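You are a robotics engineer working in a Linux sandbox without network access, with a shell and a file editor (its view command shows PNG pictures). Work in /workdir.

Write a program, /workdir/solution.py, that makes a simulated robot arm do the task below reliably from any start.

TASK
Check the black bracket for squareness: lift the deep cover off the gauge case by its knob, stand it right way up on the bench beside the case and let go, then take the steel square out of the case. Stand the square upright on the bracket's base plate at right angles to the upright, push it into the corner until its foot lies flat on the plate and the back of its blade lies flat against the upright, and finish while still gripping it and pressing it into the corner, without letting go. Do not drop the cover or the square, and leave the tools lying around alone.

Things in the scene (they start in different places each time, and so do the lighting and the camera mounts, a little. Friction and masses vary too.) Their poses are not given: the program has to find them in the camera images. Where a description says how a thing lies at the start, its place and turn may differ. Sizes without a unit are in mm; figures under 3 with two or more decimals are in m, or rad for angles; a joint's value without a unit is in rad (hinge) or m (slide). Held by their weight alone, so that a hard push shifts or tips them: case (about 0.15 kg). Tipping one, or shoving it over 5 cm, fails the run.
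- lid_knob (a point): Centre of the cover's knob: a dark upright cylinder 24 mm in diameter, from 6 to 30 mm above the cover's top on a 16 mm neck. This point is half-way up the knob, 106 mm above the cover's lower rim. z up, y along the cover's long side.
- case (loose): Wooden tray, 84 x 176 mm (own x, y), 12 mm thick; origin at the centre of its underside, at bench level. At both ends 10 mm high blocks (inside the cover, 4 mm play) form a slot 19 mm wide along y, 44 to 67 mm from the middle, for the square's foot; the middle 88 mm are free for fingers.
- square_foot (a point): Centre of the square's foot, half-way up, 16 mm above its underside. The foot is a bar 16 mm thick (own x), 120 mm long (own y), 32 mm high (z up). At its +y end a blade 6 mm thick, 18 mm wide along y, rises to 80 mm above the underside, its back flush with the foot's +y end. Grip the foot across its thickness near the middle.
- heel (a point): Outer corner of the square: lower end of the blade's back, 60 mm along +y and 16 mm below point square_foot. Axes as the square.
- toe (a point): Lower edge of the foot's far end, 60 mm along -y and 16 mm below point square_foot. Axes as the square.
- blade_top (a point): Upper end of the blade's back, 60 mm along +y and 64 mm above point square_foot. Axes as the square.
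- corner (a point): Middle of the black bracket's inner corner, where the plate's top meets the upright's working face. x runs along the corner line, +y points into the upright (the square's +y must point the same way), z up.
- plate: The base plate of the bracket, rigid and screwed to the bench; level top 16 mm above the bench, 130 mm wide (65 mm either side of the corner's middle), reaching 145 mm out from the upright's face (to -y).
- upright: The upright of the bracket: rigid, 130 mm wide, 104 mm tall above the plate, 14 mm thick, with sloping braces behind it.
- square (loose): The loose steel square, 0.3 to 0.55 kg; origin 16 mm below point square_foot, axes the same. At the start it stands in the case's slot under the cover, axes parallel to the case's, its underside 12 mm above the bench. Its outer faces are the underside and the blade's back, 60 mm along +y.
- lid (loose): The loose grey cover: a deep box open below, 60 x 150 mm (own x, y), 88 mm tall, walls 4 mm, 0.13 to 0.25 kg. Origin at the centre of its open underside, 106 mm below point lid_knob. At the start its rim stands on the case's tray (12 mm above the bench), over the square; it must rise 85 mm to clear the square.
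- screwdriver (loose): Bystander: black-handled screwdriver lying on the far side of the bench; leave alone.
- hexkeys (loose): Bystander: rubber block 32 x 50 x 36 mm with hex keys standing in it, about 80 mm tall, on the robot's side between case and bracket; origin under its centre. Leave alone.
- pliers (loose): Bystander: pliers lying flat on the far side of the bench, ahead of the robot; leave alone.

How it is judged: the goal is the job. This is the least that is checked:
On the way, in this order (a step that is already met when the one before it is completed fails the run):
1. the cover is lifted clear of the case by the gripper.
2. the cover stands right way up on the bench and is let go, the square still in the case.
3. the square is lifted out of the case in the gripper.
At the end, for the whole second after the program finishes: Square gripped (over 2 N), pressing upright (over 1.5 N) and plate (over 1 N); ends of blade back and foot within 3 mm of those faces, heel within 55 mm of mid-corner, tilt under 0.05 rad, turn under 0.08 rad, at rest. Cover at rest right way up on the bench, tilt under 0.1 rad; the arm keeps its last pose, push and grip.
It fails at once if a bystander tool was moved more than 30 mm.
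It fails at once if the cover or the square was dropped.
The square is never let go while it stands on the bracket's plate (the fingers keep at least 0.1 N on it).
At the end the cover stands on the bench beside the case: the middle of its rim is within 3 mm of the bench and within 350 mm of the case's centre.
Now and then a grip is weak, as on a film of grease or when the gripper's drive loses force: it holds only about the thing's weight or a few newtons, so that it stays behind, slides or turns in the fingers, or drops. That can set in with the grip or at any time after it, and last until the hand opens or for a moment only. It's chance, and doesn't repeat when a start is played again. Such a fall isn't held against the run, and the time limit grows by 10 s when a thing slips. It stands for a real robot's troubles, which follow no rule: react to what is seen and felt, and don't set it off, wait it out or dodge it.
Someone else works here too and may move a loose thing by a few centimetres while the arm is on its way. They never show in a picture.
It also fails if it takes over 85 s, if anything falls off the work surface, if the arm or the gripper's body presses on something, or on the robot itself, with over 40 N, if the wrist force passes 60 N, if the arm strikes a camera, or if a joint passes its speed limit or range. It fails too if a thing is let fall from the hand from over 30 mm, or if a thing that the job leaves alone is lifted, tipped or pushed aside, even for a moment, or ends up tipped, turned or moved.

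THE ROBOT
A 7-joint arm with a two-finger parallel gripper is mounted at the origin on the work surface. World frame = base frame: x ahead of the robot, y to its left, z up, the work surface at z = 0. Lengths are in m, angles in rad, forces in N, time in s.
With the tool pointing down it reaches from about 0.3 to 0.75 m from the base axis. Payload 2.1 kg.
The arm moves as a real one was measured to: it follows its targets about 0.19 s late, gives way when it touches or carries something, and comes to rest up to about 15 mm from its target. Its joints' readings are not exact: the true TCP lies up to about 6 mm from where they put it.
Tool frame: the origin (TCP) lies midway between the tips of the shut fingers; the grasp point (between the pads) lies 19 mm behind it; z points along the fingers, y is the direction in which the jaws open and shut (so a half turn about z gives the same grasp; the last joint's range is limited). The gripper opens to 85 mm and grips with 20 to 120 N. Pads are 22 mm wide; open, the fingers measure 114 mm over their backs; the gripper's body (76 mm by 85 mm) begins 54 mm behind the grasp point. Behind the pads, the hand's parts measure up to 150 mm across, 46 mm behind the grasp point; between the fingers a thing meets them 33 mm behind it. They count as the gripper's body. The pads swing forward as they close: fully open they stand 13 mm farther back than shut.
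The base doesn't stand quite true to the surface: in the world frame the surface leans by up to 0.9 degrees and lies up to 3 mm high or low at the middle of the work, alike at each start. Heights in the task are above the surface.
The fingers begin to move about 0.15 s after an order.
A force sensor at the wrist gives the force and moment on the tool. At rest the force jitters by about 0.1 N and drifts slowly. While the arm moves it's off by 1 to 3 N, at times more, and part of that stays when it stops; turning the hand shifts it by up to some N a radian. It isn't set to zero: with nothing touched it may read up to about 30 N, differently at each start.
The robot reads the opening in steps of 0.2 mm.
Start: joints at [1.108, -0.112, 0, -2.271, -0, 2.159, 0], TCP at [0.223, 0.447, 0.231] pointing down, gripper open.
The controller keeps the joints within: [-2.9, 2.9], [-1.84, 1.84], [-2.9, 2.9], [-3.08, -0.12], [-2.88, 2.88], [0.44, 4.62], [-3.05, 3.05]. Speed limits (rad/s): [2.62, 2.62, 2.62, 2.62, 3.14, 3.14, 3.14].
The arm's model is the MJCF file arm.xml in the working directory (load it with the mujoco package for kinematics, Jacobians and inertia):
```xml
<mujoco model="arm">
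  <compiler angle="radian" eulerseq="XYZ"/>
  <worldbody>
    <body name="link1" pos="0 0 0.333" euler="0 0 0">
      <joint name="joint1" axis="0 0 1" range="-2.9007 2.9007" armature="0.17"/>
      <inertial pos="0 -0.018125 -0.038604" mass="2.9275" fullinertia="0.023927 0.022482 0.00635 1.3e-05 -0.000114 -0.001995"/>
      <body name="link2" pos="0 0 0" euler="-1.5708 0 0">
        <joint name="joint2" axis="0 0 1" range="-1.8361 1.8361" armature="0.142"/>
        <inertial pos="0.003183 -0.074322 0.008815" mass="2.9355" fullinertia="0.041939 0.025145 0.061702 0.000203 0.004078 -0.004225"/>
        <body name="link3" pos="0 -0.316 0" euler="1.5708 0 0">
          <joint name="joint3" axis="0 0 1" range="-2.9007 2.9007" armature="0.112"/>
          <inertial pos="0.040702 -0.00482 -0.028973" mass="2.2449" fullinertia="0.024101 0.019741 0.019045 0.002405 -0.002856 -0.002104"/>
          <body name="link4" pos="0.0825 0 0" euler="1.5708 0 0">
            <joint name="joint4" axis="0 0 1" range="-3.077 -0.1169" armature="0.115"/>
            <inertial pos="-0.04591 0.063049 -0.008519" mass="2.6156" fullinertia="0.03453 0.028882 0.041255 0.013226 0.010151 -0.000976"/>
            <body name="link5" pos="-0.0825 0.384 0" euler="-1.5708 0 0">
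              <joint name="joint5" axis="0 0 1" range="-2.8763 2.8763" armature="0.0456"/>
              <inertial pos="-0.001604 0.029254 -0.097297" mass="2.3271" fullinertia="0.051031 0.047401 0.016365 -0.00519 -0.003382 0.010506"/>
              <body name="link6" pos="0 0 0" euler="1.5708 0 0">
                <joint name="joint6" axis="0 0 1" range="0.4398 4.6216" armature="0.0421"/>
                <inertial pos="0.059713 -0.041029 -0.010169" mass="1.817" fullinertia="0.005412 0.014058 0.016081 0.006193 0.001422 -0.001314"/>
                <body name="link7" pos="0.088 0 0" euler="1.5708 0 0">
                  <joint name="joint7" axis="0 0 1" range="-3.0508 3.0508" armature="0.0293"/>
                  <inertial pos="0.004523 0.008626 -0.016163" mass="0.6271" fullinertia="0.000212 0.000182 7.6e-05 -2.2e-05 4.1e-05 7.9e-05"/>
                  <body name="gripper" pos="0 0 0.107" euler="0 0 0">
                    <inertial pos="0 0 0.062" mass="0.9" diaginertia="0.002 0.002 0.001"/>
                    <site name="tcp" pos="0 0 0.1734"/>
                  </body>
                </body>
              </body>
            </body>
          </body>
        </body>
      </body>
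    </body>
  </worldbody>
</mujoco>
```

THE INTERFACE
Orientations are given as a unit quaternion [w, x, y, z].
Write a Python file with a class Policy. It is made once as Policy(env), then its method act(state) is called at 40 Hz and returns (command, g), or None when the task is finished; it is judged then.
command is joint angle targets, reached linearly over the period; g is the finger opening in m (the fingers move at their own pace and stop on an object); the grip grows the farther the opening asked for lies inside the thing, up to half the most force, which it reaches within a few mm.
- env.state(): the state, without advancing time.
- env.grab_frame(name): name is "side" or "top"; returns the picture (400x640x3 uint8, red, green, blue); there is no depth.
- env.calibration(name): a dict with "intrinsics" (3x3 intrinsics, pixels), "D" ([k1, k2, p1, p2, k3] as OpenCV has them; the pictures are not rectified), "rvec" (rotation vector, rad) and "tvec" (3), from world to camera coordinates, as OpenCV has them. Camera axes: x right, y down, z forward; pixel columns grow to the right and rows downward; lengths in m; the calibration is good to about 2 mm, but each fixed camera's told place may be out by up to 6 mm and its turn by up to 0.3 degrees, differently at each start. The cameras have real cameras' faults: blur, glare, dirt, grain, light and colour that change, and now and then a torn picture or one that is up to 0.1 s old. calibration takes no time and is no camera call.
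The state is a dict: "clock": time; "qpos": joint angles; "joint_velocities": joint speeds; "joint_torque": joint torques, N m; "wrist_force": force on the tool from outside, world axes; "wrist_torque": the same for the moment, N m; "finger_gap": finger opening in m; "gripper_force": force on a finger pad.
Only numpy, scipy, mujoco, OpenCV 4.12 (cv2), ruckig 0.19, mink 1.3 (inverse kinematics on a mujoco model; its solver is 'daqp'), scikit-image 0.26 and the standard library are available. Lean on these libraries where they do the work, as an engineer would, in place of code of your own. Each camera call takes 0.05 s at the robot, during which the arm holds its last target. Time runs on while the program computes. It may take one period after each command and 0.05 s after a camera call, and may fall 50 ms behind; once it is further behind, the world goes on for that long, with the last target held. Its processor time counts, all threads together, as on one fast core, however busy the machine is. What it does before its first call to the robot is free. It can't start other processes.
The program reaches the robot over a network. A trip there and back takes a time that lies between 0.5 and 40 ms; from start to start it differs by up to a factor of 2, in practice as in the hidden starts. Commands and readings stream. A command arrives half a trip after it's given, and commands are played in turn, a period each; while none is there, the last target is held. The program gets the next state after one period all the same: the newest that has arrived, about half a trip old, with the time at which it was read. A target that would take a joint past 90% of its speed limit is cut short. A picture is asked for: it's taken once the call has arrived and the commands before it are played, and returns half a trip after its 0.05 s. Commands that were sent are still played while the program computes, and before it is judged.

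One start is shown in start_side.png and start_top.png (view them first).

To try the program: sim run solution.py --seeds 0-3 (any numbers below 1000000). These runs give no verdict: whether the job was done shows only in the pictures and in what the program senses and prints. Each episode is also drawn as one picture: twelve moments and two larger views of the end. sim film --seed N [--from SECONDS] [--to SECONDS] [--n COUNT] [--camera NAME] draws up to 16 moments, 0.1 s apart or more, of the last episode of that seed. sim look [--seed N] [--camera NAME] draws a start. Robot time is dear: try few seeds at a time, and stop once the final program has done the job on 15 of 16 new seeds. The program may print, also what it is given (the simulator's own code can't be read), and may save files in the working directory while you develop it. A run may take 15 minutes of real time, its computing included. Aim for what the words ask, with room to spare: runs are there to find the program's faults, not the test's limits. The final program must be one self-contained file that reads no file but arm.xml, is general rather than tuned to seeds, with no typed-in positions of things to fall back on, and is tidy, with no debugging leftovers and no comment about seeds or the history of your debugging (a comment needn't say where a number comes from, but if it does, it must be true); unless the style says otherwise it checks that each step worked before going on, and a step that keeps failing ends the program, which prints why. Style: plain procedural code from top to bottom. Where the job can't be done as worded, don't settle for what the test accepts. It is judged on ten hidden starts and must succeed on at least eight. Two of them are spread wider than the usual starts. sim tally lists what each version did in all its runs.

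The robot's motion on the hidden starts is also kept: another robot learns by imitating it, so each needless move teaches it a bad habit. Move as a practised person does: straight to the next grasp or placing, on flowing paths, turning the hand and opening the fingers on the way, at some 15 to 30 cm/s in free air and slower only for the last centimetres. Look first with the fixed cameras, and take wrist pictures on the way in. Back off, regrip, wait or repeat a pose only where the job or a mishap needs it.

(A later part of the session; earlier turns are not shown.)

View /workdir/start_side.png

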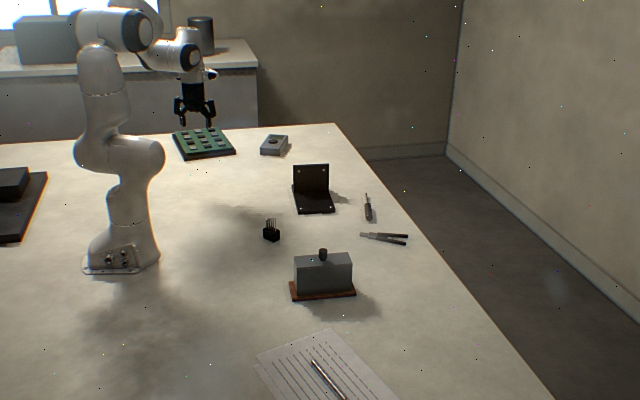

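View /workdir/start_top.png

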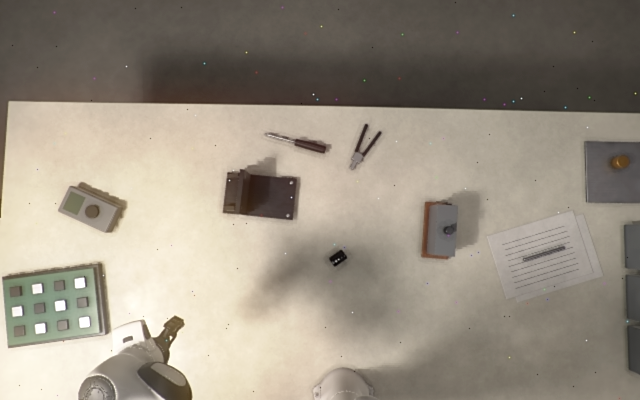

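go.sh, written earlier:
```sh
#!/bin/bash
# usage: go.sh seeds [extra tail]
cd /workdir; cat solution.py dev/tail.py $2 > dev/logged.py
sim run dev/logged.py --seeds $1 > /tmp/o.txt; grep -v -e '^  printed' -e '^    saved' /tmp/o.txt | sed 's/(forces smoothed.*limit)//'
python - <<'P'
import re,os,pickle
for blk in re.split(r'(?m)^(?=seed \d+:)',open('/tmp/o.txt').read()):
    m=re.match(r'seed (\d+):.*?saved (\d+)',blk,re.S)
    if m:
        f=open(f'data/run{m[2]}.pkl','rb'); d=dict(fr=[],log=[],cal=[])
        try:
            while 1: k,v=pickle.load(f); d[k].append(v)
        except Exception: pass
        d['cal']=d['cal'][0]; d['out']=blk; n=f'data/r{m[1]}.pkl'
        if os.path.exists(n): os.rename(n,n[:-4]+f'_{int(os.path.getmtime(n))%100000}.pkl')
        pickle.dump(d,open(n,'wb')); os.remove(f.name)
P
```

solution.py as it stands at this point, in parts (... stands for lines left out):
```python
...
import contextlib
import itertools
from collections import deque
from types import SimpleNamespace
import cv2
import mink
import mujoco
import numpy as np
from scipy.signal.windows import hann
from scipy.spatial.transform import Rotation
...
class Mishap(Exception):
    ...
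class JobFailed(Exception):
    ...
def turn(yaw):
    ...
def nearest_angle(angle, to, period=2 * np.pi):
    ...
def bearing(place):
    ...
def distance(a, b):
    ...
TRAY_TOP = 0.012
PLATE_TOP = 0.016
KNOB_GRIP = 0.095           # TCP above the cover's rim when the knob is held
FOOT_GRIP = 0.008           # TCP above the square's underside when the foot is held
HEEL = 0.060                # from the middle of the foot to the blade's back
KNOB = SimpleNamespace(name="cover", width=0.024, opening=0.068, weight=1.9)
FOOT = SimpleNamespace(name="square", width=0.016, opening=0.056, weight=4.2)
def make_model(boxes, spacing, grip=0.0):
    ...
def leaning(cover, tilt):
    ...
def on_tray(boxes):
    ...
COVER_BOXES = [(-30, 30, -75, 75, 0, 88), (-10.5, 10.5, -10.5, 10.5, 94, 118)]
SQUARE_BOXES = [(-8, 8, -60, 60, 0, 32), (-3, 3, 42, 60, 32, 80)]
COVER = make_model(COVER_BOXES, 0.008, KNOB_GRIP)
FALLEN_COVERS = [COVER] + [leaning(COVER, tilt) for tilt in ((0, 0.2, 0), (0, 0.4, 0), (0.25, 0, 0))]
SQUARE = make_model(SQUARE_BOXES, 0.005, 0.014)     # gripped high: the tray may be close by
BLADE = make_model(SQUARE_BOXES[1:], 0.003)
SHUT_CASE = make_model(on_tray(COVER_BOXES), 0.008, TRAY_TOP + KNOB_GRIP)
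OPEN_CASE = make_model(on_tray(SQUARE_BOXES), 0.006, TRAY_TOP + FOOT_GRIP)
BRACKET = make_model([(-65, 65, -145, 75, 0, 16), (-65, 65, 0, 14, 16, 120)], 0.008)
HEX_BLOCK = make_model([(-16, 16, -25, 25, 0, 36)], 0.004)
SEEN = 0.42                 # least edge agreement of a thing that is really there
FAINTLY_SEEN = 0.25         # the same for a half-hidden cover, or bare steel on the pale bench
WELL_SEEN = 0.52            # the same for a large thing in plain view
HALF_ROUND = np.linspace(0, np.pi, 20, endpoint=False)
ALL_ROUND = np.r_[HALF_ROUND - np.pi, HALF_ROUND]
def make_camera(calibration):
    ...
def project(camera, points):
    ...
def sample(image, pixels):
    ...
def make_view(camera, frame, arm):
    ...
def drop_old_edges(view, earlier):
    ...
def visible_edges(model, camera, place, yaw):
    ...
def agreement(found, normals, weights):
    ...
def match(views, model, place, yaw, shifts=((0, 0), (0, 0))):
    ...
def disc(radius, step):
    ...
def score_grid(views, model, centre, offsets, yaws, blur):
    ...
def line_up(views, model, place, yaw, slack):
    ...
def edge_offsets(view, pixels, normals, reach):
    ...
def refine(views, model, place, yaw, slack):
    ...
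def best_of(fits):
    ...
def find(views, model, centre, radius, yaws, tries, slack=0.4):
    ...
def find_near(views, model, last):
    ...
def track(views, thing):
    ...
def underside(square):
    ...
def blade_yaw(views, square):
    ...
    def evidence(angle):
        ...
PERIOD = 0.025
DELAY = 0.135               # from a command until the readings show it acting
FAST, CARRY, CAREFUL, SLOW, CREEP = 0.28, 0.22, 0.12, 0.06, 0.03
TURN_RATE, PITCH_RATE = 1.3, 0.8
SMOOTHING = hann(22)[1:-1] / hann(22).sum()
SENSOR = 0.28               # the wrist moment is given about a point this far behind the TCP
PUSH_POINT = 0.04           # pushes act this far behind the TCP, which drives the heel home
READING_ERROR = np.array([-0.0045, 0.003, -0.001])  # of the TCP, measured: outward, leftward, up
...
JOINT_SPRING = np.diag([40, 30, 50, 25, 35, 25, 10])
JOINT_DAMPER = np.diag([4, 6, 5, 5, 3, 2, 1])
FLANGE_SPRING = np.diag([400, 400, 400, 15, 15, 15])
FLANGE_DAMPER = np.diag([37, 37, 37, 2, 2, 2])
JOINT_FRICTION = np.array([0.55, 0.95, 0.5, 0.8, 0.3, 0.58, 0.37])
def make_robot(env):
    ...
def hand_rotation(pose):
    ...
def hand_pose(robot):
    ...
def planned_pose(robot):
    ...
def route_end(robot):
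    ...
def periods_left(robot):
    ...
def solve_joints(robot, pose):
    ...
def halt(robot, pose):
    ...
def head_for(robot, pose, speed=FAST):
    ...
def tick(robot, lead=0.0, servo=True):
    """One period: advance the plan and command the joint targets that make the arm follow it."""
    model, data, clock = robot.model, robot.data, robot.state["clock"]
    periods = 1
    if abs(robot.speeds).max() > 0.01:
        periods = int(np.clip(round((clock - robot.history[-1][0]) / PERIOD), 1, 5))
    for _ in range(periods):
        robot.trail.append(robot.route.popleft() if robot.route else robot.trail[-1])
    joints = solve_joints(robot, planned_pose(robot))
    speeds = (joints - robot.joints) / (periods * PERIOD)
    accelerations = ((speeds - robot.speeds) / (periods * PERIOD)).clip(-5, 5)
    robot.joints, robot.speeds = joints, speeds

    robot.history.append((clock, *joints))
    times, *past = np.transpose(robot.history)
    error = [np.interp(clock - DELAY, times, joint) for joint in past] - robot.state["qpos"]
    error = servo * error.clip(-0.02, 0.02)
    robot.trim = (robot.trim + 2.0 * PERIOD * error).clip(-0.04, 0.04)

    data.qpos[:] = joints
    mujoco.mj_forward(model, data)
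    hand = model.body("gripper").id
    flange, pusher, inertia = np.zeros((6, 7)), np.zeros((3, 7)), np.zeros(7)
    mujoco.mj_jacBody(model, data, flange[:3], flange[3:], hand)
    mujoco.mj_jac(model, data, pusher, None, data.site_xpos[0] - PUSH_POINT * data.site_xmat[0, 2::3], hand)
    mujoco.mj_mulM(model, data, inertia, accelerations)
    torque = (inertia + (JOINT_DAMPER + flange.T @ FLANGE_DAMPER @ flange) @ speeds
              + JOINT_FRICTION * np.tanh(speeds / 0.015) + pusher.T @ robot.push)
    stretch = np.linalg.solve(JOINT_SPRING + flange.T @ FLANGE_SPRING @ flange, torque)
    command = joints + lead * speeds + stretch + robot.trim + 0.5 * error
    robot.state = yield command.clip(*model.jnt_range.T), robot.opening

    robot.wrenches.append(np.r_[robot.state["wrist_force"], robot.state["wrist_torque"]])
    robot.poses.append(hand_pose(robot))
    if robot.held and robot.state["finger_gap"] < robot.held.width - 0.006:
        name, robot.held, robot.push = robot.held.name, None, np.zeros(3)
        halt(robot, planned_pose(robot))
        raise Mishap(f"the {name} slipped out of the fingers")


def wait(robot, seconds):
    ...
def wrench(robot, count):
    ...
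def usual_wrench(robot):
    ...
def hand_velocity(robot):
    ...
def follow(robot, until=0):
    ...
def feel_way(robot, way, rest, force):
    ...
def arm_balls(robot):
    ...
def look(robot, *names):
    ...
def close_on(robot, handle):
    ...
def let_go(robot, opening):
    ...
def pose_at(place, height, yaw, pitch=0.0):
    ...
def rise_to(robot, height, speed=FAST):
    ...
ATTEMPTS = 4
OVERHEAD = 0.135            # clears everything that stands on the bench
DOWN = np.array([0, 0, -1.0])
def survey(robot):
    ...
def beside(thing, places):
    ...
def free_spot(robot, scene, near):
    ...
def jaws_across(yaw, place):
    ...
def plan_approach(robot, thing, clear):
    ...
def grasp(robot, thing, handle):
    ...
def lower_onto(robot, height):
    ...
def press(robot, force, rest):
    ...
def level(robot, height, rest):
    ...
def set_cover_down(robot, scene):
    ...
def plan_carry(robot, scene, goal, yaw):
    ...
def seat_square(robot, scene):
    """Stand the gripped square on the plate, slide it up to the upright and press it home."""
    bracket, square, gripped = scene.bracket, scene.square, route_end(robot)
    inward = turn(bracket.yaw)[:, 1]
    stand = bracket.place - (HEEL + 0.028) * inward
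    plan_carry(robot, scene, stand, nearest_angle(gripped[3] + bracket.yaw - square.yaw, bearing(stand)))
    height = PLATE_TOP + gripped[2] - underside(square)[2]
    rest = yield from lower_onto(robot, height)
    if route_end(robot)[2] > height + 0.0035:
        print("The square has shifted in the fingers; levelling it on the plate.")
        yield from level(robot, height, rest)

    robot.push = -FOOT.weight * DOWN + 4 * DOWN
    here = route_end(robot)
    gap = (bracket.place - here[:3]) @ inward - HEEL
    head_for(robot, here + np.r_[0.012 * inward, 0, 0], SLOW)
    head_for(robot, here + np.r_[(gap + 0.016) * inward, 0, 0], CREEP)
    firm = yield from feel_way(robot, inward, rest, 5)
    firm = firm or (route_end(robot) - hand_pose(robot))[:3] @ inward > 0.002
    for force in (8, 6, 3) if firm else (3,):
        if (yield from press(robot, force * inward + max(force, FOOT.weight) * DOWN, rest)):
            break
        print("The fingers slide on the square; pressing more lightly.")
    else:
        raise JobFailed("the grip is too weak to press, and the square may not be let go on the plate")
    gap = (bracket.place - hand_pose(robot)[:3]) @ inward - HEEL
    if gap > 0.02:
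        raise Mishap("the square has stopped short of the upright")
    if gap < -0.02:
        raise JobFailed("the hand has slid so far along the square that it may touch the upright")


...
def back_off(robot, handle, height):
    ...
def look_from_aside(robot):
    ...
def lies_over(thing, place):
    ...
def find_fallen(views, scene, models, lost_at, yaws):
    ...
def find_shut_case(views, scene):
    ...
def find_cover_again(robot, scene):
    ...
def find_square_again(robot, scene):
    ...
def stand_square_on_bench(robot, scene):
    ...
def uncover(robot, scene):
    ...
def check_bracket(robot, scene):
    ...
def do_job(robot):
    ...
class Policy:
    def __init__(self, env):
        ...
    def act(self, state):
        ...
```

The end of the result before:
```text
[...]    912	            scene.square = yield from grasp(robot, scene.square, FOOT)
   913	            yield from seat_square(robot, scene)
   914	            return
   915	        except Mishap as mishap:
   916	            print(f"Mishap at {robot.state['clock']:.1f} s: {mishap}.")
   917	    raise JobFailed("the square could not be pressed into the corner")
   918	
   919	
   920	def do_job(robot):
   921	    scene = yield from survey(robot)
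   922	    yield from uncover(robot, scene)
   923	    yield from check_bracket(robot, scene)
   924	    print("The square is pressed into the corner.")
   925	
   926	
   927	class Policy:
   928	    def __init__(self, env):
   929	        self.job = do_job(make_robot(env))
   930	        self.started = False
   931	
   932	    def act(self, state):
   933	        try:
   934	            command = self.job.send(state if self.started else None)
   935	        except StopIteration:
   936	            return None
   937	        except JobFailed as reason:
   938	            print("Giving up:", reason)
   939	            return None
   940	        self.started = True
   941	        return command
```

```bash
cd /workdir && python - <<'E'
s=open('solution.py').read()
s=s.replace("""    mujoco.mj_jac(model, data, pusher, None, data.site_xpos[0] - PUSH_POINT * data.site_xmat[0, 2::3], hand)
""","""    push_point = data.site_xpos[0] - PUSH_POINT * data.site_xmat[0, 2::3]
    mujoco.mj_jac(model, data, pusher, None, push_point, hand)
""")
s=s.replace("""    plan_carry(robot, scene, stand, nearest_angle(gripped[3] + bracket.yaw - square.yaw, bearing(stand)))
""","""    yaw = nearest_angle(gripped[3] + bracket.yaw - square.yaw, bearing(stand))
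    plan_carry(robot, scene, stand, yaw)
""")
open('solution.py','w').write(s)
E
awk 'length>104' solution.py; python -m pyflakes solution.py 2>/dev/null; OPENBLAS_NUM_THREADS=1 timeout 3000 python dev/mysim.py 1 - - - "slip('square',0,1.5,99)" "slip('square',3.8,1.,99)" "twist(1,-.2,.005)" "slip('lid',0,.5,99)" "slip('square',0,.5,99)" "shove(['case','lid','square'],.12)"
```

```bash
cd /workdir && sim tally | tail -30; cat dev/go.sh; cat dev/verb.py; sed -n 1,80p dev/mysim.py
```

```text
== 1 -
   OK t=15.3 peak=17 up=8.4 plate=7.8 gaps=[-0. -0. -0. -0.] eul=[0.    0.003 0.004] lid up=1.00 z=-0.000 sq up=1.00 z=0.016 letgo=0
== 2 -
   OK t=16.7 peak=16 up=9.0 plate=6.7 gaps=[-0. -0. -0. -0.] eul=[ 0.     0.001 -0.   ] lid up=1.00 z=-0.000 sq up=1.00 z=0.016 letgo=0
== 3 -
   OK t=17.7 peak=13 up=8.1 plate=6.6 gaps=[-0. -0. -0. -0.] eul=[ 0.     0.002 -0.   ] lid up=1.00 z=-0.000 sq up=1.00 z=0.016 letgo=0
== 4 slip('square',0,1.5,99)
The square has shifted in the fingers; levelling it on the plate.
The fingers slide on the square; pressing more lightly.
The fingers slide on the square; pressing more lightly.
   FAIL t=23.8 peak=12 up=0.0 plate=0.5 gaps=[0. 0. 0. 0.] eul=[-0.    -0.006  0.004] lid up=1.00 z=-0.000 sq up=1.00 z=0.016 letgo=0
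== 5 slip('square',3.8,1.,99)
The fingers slide on the square; pressing more lightly.
The fingers slide on the square; pressing more lightly.
   FAIL t=18.6 peak=16 up=0.0 plate=0.3 gaps=[0. 0. 0. 0.] eul=[0.    0.001 0.004] lid up=1.00 z=-0.000 sq up=1.00 z=0.016 letgo=0
== 6 twist(1,-.2,.005)
The square has shifted in the fingers; levelling it on the plate.
   OK t=21.4 peak=14 up=7.3 plate=7.9 gaps=[-0. -0. -0. -0.] eul=[ 0.    -0.005 -0.002] lid up=1.00 z=-0.000 sq up=1.00 z=0.016 letgo=0
== 7 slip('lid',0,.5,99)
Mishap at 4.4 s: the cover slipped out of the fingers.
   OK t=18.2 peak=13 up=9.2 plate=6.3 gaps=[-0. -0. -0. -0.] eul=[0.    0.002 0.001] lid up=1.00 z=-0.000 sq up=1.00 z=0.016 letgo=0
== 8 slip('square',0,.5,99)
Mishap at 9.8 s: the square slipped out of the fingers.
   OK t=19.3 peak=12 up=8.7 plate=7.1 gaps=[-0.  0. -0. -0.] eul=[0.    0.004 0.003] lid up=1.00 z=-0.000 sq up=1.00 z=0.016 letgo=0
== 9 shove(['case','lid','square'],.12)
  shove 3.02 [-0.025  0.023]
The cover has been moved; following it.
   OK t=17.4 peak=10 up=9.0 plate=7.9 gaps=[-0. -0. -0. -0.] eul=[0.    0.002 0.002] lid up=1.00 z=-0.000 sq up=1.00 z=0.016 letgo=0
```

```text
version 1, dev/capture.py: 2 runs, on seeds 0-1; peak wrist force 0 N, highest fall 0 mm, largest shift of a thing to be left alone 0 mm
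version 2, dev/capture.py: 18 runs, on seeds 2-19; peak wrist force 0 N, highest fall 0 mm, largest shift of a thing to be left alone 0 mm
version 3, dev/ident.py: 2 runs, on seeds 15,17; peak wrist force 15 N, highest fall 0 mm, largest shift of a thing to be left alone 0 mm
version 4, dev/logged.py: 2 runs, on seeds 14-15; peak wrist force 60 N, highest fall 0 mm, largest shift of a thing to be left alone 0 mm
version 5, dev/logged.py: 6 runs, on seeds 8-13; peak wrist force 16 N, highest fall 0 mm, largest shift of a thing to be left alone 0 mm
version 6, dev/logged.py: 12 runs, on seeds 20-31; peak wrist force 16 N, highest fall 0 mm, largest shift of a thing to be left alone 0 mm
version 7, dev/logged.py: 2 runs, on seeds 31-32; peak wrist force 9 N, highest fall 0 mm, largest shift of a thing to be left alone 0 mm
version 8, dev/logged.py: 1 runs, on seeds 33; peak wrist force 9 N, highest fall 0 mm, largest shift of a thing to be left alone 0 mm
version 9, dev/logged.py: 4 runs, on seeds 31-34; peak wrist force 15 N, highest fall 0 mm, largest shift of a thing to be left alone 0 mm
version 10, dev/logged.py: 2 runs, on seeds 32-33; peak wrist force 10 N, highest fall 0 mm, largest shift of a thing to be left alone 0 mm
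version 11, dev/logged.py: 8 runs, on seeds 40-47; peak wrist force 14 N, highest fall 0 mm, largest shift of a thing to be left alone 0 mm
The program as it stands hasn't run.
#!/bin/bash
# usage: go.sh seeds [extra tail]
cd /workdir; cat solution.py dev/tail.py $2 > dev/logged.py
sim run dev/logged.py --seeds $1 > /tmp/o.txt; grep -v -e '^  printed' -e '^    saved' /tmp/o.txt | sed 's/(forces smoothed.*limit)//'
python - <<'P'
import re,os,pickle
for blk in re.split(r'(?m)^(?=seed \d+:)',open('/tmp/o.txt').read()):
    m=re.match(r'seed (\d+):.*?saved (\d+)',blk,re.S)
    if m:
        f=open(f'data/run{m[2]}.pkl','rb'); d=dict(fr=[],log=[],cal=[])
        try:
            while 1: k,v=pickle.load(f); d[k].append(v)
        except Exception: pass
        d['cal']=d['cal'][0]; d['out']=blk; n=f'data/r{m[1]}.pkl'
        if os.path.exists(n): os.rename(n,n[:-4]+f'_{int(os.path.getmtime(n))%100000}.pkl')
        pickle.dump(d,open(n,'wb')); os.remove(f.name)
P

def _show(w,f): print(f"   [{_R.state['clock']:.1f}] {w} {f.place.round(4)} {f.yaw:.3f} score {f.score:.2f}") if f else print('   ',w,None)
_g=grasp
def grasp(r,t,h):
    _show('grasp '+h.name,t); x=yield from _g(r,t,h); return x
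_pr=press
def press(r,f,rest):
    a=hand_pose(r); t=r.state['clock']; x=yield from _pr(r,f,rest); p=hand_pose(r)
    print(f"   press {x} {r.state['clock']-t:.1f}s felt",(rest-wrench(r,4))[:3].round(1),'moved',(p-a).round(4)[[0,1,2,4]],'z %.4f pitch %.3f'%(p[2],p[4])); return x
_ss=seat_square
def seat_square(r,sc):
    z=route_end(r)[2]; yield from _ss(r,sc); print('   grip z %.4f end'%z,((hand_pose(r)[:3]-sc.bracket.place)@turn(sc.bracket.yaw)).round(4),'cover score %.2f'%sc.cover.score)
_sa=find_fallen
def find_fallen(*a):
    x=_sa(*a); _show('search',x); return x
np.set_printoptions(suppress=True)
"""Stand-in simulator for exercising recovery logic."""
import sys,pickle,re,io,contextlib; sys.path.insert(0,'/workdir')
import numpy as np,mujoco,cv2
from collections import deque
from scipy.spatial.transform import Rotation as Rot
import solution as S
def bx(b,rgb,extra=''):
    b=np.reshape(b,(3,2))/1000; return f'<geom type="box" pos="{" ".join(map(str,b.mean(1)))}" size="{" ".join(map(str,np.ptp(b,axis=1)/2))}" rgba="{rgb} 1" {extra}/>'
def build(rng):
    cx,cy,cyaw=rng.uniform(.43,.63),rng.uniform(-.31,-.1),-np.pi/2+rng.uniform(-.45,.45)
    bxx,by,byaw=rng.uniform(.42,.66),rng.uniform(.23,.42),rng.uniform(-.4,.4)
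    kx,ky=rng.uniform(.33,.39),rng.uniform(-.0,.04)
    x=open('/workdir/arm.xml').read()
    V='contype="0" conaffinity="0" mass="0"'
    grip=f'''<geom name="body" type="box" pos="0 0 .05" size=".038 .0425 .05" rgba=".1 .1 .1 1" mass="0" contype="2" conaffinity="1"/>
    <geom name="palm" type="box" pos="0 0 .11" size=".019 .06 .011" rgba=".1 .1 .1 1" mass="0" contype="2" conaffinity="1"/>'''
    for n,sg in(('a',1),('b',-1)):
        grip+=f'''<body name="f{n}" pos="0 {sg*.004} .1546"><joint name="f{n}" type="slide" axis="0 {sg} 0" range="0 .0425" damping="150" armature=".3"/>
        <geom name="p{n}" type="box" size=".011 .004 .0188" mass=".005" rgba=".1 .1 .1 1" priority="1" friction=".8" contype="2" conaffinity="1" solref=".005 1"/></body>'''
    x=x.replace('<site name="tcp" pos="0 0 0.1734"/>','<site name="tcp" pos="0 0 0.1734"/>'+grip)
    x=x.replace('<joint name="joint7"',f'<site name="ft"/><geom type="capsule" fromto="0 0 -.04 0 0 .07" size=".045" rgba=".9 .9 .9 1" {V}/><joint name="joint7"')
    x=x.replace('<joint name="joint4"',f'<geom type="capsule" fromto="0 0 0 -.0825 .384 0" size=".065" rgba=".9 .9 .9 1" {V}/><joint name="joint4"')
    W='.55 .3 .15';G='.45 .45 .45'; ml=rng.uniform(.13,.25)/6
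    blocks=''.join(bx(b,'.3 .15 .1','mass=".002"') for sy in(1,-1) for b in[(9.5,22,*sorted((44*sy,67*sy)),12,22),(-22,-9.5,*sorted((44*sy,67*sy)),12,22),(-9.5,9.5,*sorted((62*sy,67*sy)),12,22)])
    lid=''.join(bx(b,G,f'mass="{ml}"') for b in[(-30,-26,-75,75,0,88),(26,30,-75,75,0,88),(-26,26,-75,-71,0,88),(-26,26,71,75,0,88),(-26,26,-71,71,84,88)])
    ms=rng.uniform(.3,.55)
    w=f'''<geom name="bench" type="plane" size="2 2 .1" rgba=".8 .78 .75 1"/>
    <body name="case" pos="{cx} {cy} 0" euler="0 0 {cyaw}"><freejoint name="case"/>{bx((-42,42,-88,88,0,12),W,'mass=".14"')}{blocks}</body>
    <body name="lid" pos="{cx} {cy} .012" euler="0 0 {cyaw}"><freejoint name="lid"/>{lid}<geom type="cylinder" pos="0 0 .106" size=".012 .012" mass="{ml/2}" rgba=".1 .1 .1 1"/><geom type="cylinder" pos="0 0 .091" size=".008 .003" mass=".002" rgba=".1 .1 .1 1"/></body>
    <body name="square" pos="{cx} {cy} .012" euler="0 0 {cyaw}"><freejoint name="square"/>{bx(S.SQUARE_BOXES[0],'.6 .6 .65',f'mass="{ms*.92}"')}{bx(S.SQUARE_BOXES[1],'.6 .6 .65',f'mass="{ms*.08}"')}</body>
    <body name="keys" pos="{kx} {ky} 0" euler="0 0 .4"><freejoint name="keys"/>{bx((-16,16,-25,25,0,36),'.08 .08 .08','mass=".1"')}{bx((-2,2,-18,18,36,80),'.2 .2 .2','mass=".01"')}</body>
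    <body name="bracket" pos="{bxx} {by} 0" euler="0 0 {byaw}">{bx((-65,65,-145,75,0,16),'.15 .15 .15','name="plate"')}{bx((-65,65,0,14,16,120),'.15 .15 .15','name="upright"')}</body>'''
    x=x.replace('</worldbody>',w+'</worldbody><equality><joint joint1="fa" joint2="fb" solref=".004 1"/></equality><sensor><force site="ft"/><torque site="ft"/></sensor>')
    x=x.replace('<worldbody>',f'<option timestep=".001" cone="elliptic" impratio="20" integrator="implicitfast" noslip_iterations="2"/><default><geom friction="{rng.uniform(.2,.5)}" solref=".006 1"/></default><worldbody>')
    m=mujoco.MjModel.from_xml_string(x); m.dof_frictionloss[:7]=[.6,1.1,.7,.8,.4,.62,.4]; m.dof_solimp[:7,:2]=.99; return m
class Env:
    def __init__(s,seed,event):
        s.rng=np.random.default_rng(seed); s.m=m=build(s.rng); s.d=d=mujoco.MjData(m); s.event=event
        d.qpos[:7]=[1.108,-.112,0,-2.271,0,2.159,0]; d.qpos[7:9]=.0425; mujoco.mj_forward(m,d)
        s.cal=pickle.load(open(f'/workdir/data/s{seed%20}.pkl','rb'))['cal']; s.cal['top']['D']=np.zeros(5)
        s.cmd=d.qpos[:7].copy(); s.g=.085; s.q=deque([(s.cmd,s.g)]*130,maxlen=130); s.gp=.085; s.F=deque(maxlen=40); s.peak=0; s.n=np.zeros(3); s.mem={}; s.tight=0
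        s.err=s.rng.normal(0,.0025,3)*[1,1,.3]; s.k0=d.body('keys').xpos.copy(); s.film=[]; s.adv(.025)
    def pads(s,name):
        return s.force(('pa','pb'),name)
    def force(s,geoms,name):
        f=np.zeros(6); t=0; ids=[s.m.geom(g).id for g in geoms]; b=s.m.body(name).id
        for i,c in enumerate(s.d.contact):
            if (c.geom1 in ids and s.m.geom_bodyid[c.geom2]==b) or (c.geom2 in ids and s.m.geom_bodyid[c.geom1]==b): mujoco.mj_contactForce(s.m,s.d,i,f); t+=f[0]
        return t
    def adv(s,T,to=None):
        m,d=s.m,s.d; n=int(round(T/.001)); c0=s.cmd; J=np.zeros((6,m.nv)); gid=m.body('gripper').id
        for i in range(n):
            if to is not None: s.cmd=c0+(to-c0)*(i+1)/n
            s.q.append((s.cmd,s.g)); c,g=s.q[0]
            if i%5==0:
                mujoco.mj_jacBody(m,d,J[:3],J[3:],gid); j=J[:,:7]; K=S.JOINT_SPRING+j.T@S.FLANGE_SPRING@j; D=1.1*S.JOINT_DAMPER+j.T@S.FLANGE_DAMPER@j
            d.qfrc_applied[:7]=d.qfrc_bias[:7]+K@(c-d.qpos[:7])-D@d.qvel[:7]
            gap=d.qpos[7]+d.qpos[8]; lim=60 if s.tight else 11
            d.qfrc_applied[7:9]=np.clip(12000*(g-gap),-lim,lim)
            mujoco.mj_step(m,d)
            R=d.site('ft').xmat.reshape(3,3); f=-R@d.sensordata[:3]; mass=m.body_subtreemass[m.body('link7').id]; w=np.array([0,0,-9.81*mass])
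            s.w=np.r_[f-w,-R@d.sensordata[3:]-np.cross(d.subtree_com[m.body('link7').id]-d.site('ft').xpos,w)]
            s.F.append(s.w[:3])
            if i%5==0: s.event(s); s.tight=s.g<.005 and min(s.force(("pa",),"lid")+s.force(("pa",),"square"),s.force(("pb",),"lid")+s.force(("pb",),"square"))>1
        if d.time>.2: s.peak=max(s.peak,np.linalg.norm(np.mean(s.F,0)))
        s.n=.6*s.n+s.rng.normal(0,1,3)*min(1,.08+1.5*np.abs(d.qvel[:7]).max())*.7
    def state(s):
        d=s.d; return dict(clock=d.time,qpos=d.qpos[:7].copy(),joint_velocities=d.qvel[:7].copy(),wrist_force=s.w[:3]+s.n+[5,-9,12],wrist_torque=s.w[3:]+.2,finger_gap=round((d.qpos[7]+d.qpos[8])/.0002)*.0002,gripper_force=0.)
    def calibration(s,n):
        c=dict(s.cal[n]); R=cv2.Rodrigues(c['rvec'])[0]; c['tvec']=c['tvec']+R@(s.err+[.0045,-.003,0]); return c
    def render(s,n):
        c=s.cal[n]; R=cv2.Rodrigues(c['rvec'])[0]; eye=-R.T@c['tvec']; K=c['intrinsics']; x0,x1,y0,y1=(160,540,90,400) if n=='top' else (170,450,130,350)
        u,v=np.meshgrid(np.arange(x0,x1,.5)-.25,np.arange(y0,y1,.5)-.25); ray=np.stack([(u-K[0,2])/K[0,0],(v-K[1,2])/K[1,1],np.ones_like(u)],-1).reshape(-1,3)@R
        N=len(ray); gid=np.zeros(N,np.int32); dist=np.zeros(N); nr=np.zeros(3*N)
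        mujoco.mj_multiRay(s.m,s.d,eye,ray.ravel(),None,1,-1,gid,dist,nr,N,10)
        col=s.m.geom_rgba[gid,:3]*(.6+.4*nr.reshape(-1,3)@[.45,.3,.84])[:,None]
        im=np.tile(np.array([.8,.78,.75])*.936,(400,640,1)); im[y0:y1,x0:x1]=cv2.resize(col.reshape(*u.shape,3),None,fx=.5,fy=.5,interpolation=cv2.INTER_AREA)
        return (cv2.GaussianBlur(im,(0,0),.6)*255+s.rng.normal(0,2,im.shape)).clip(0,255).astype(np.uint8)
    def grab_frame(s,n):
        im=s.render(n); s.adv(.075); return im
```

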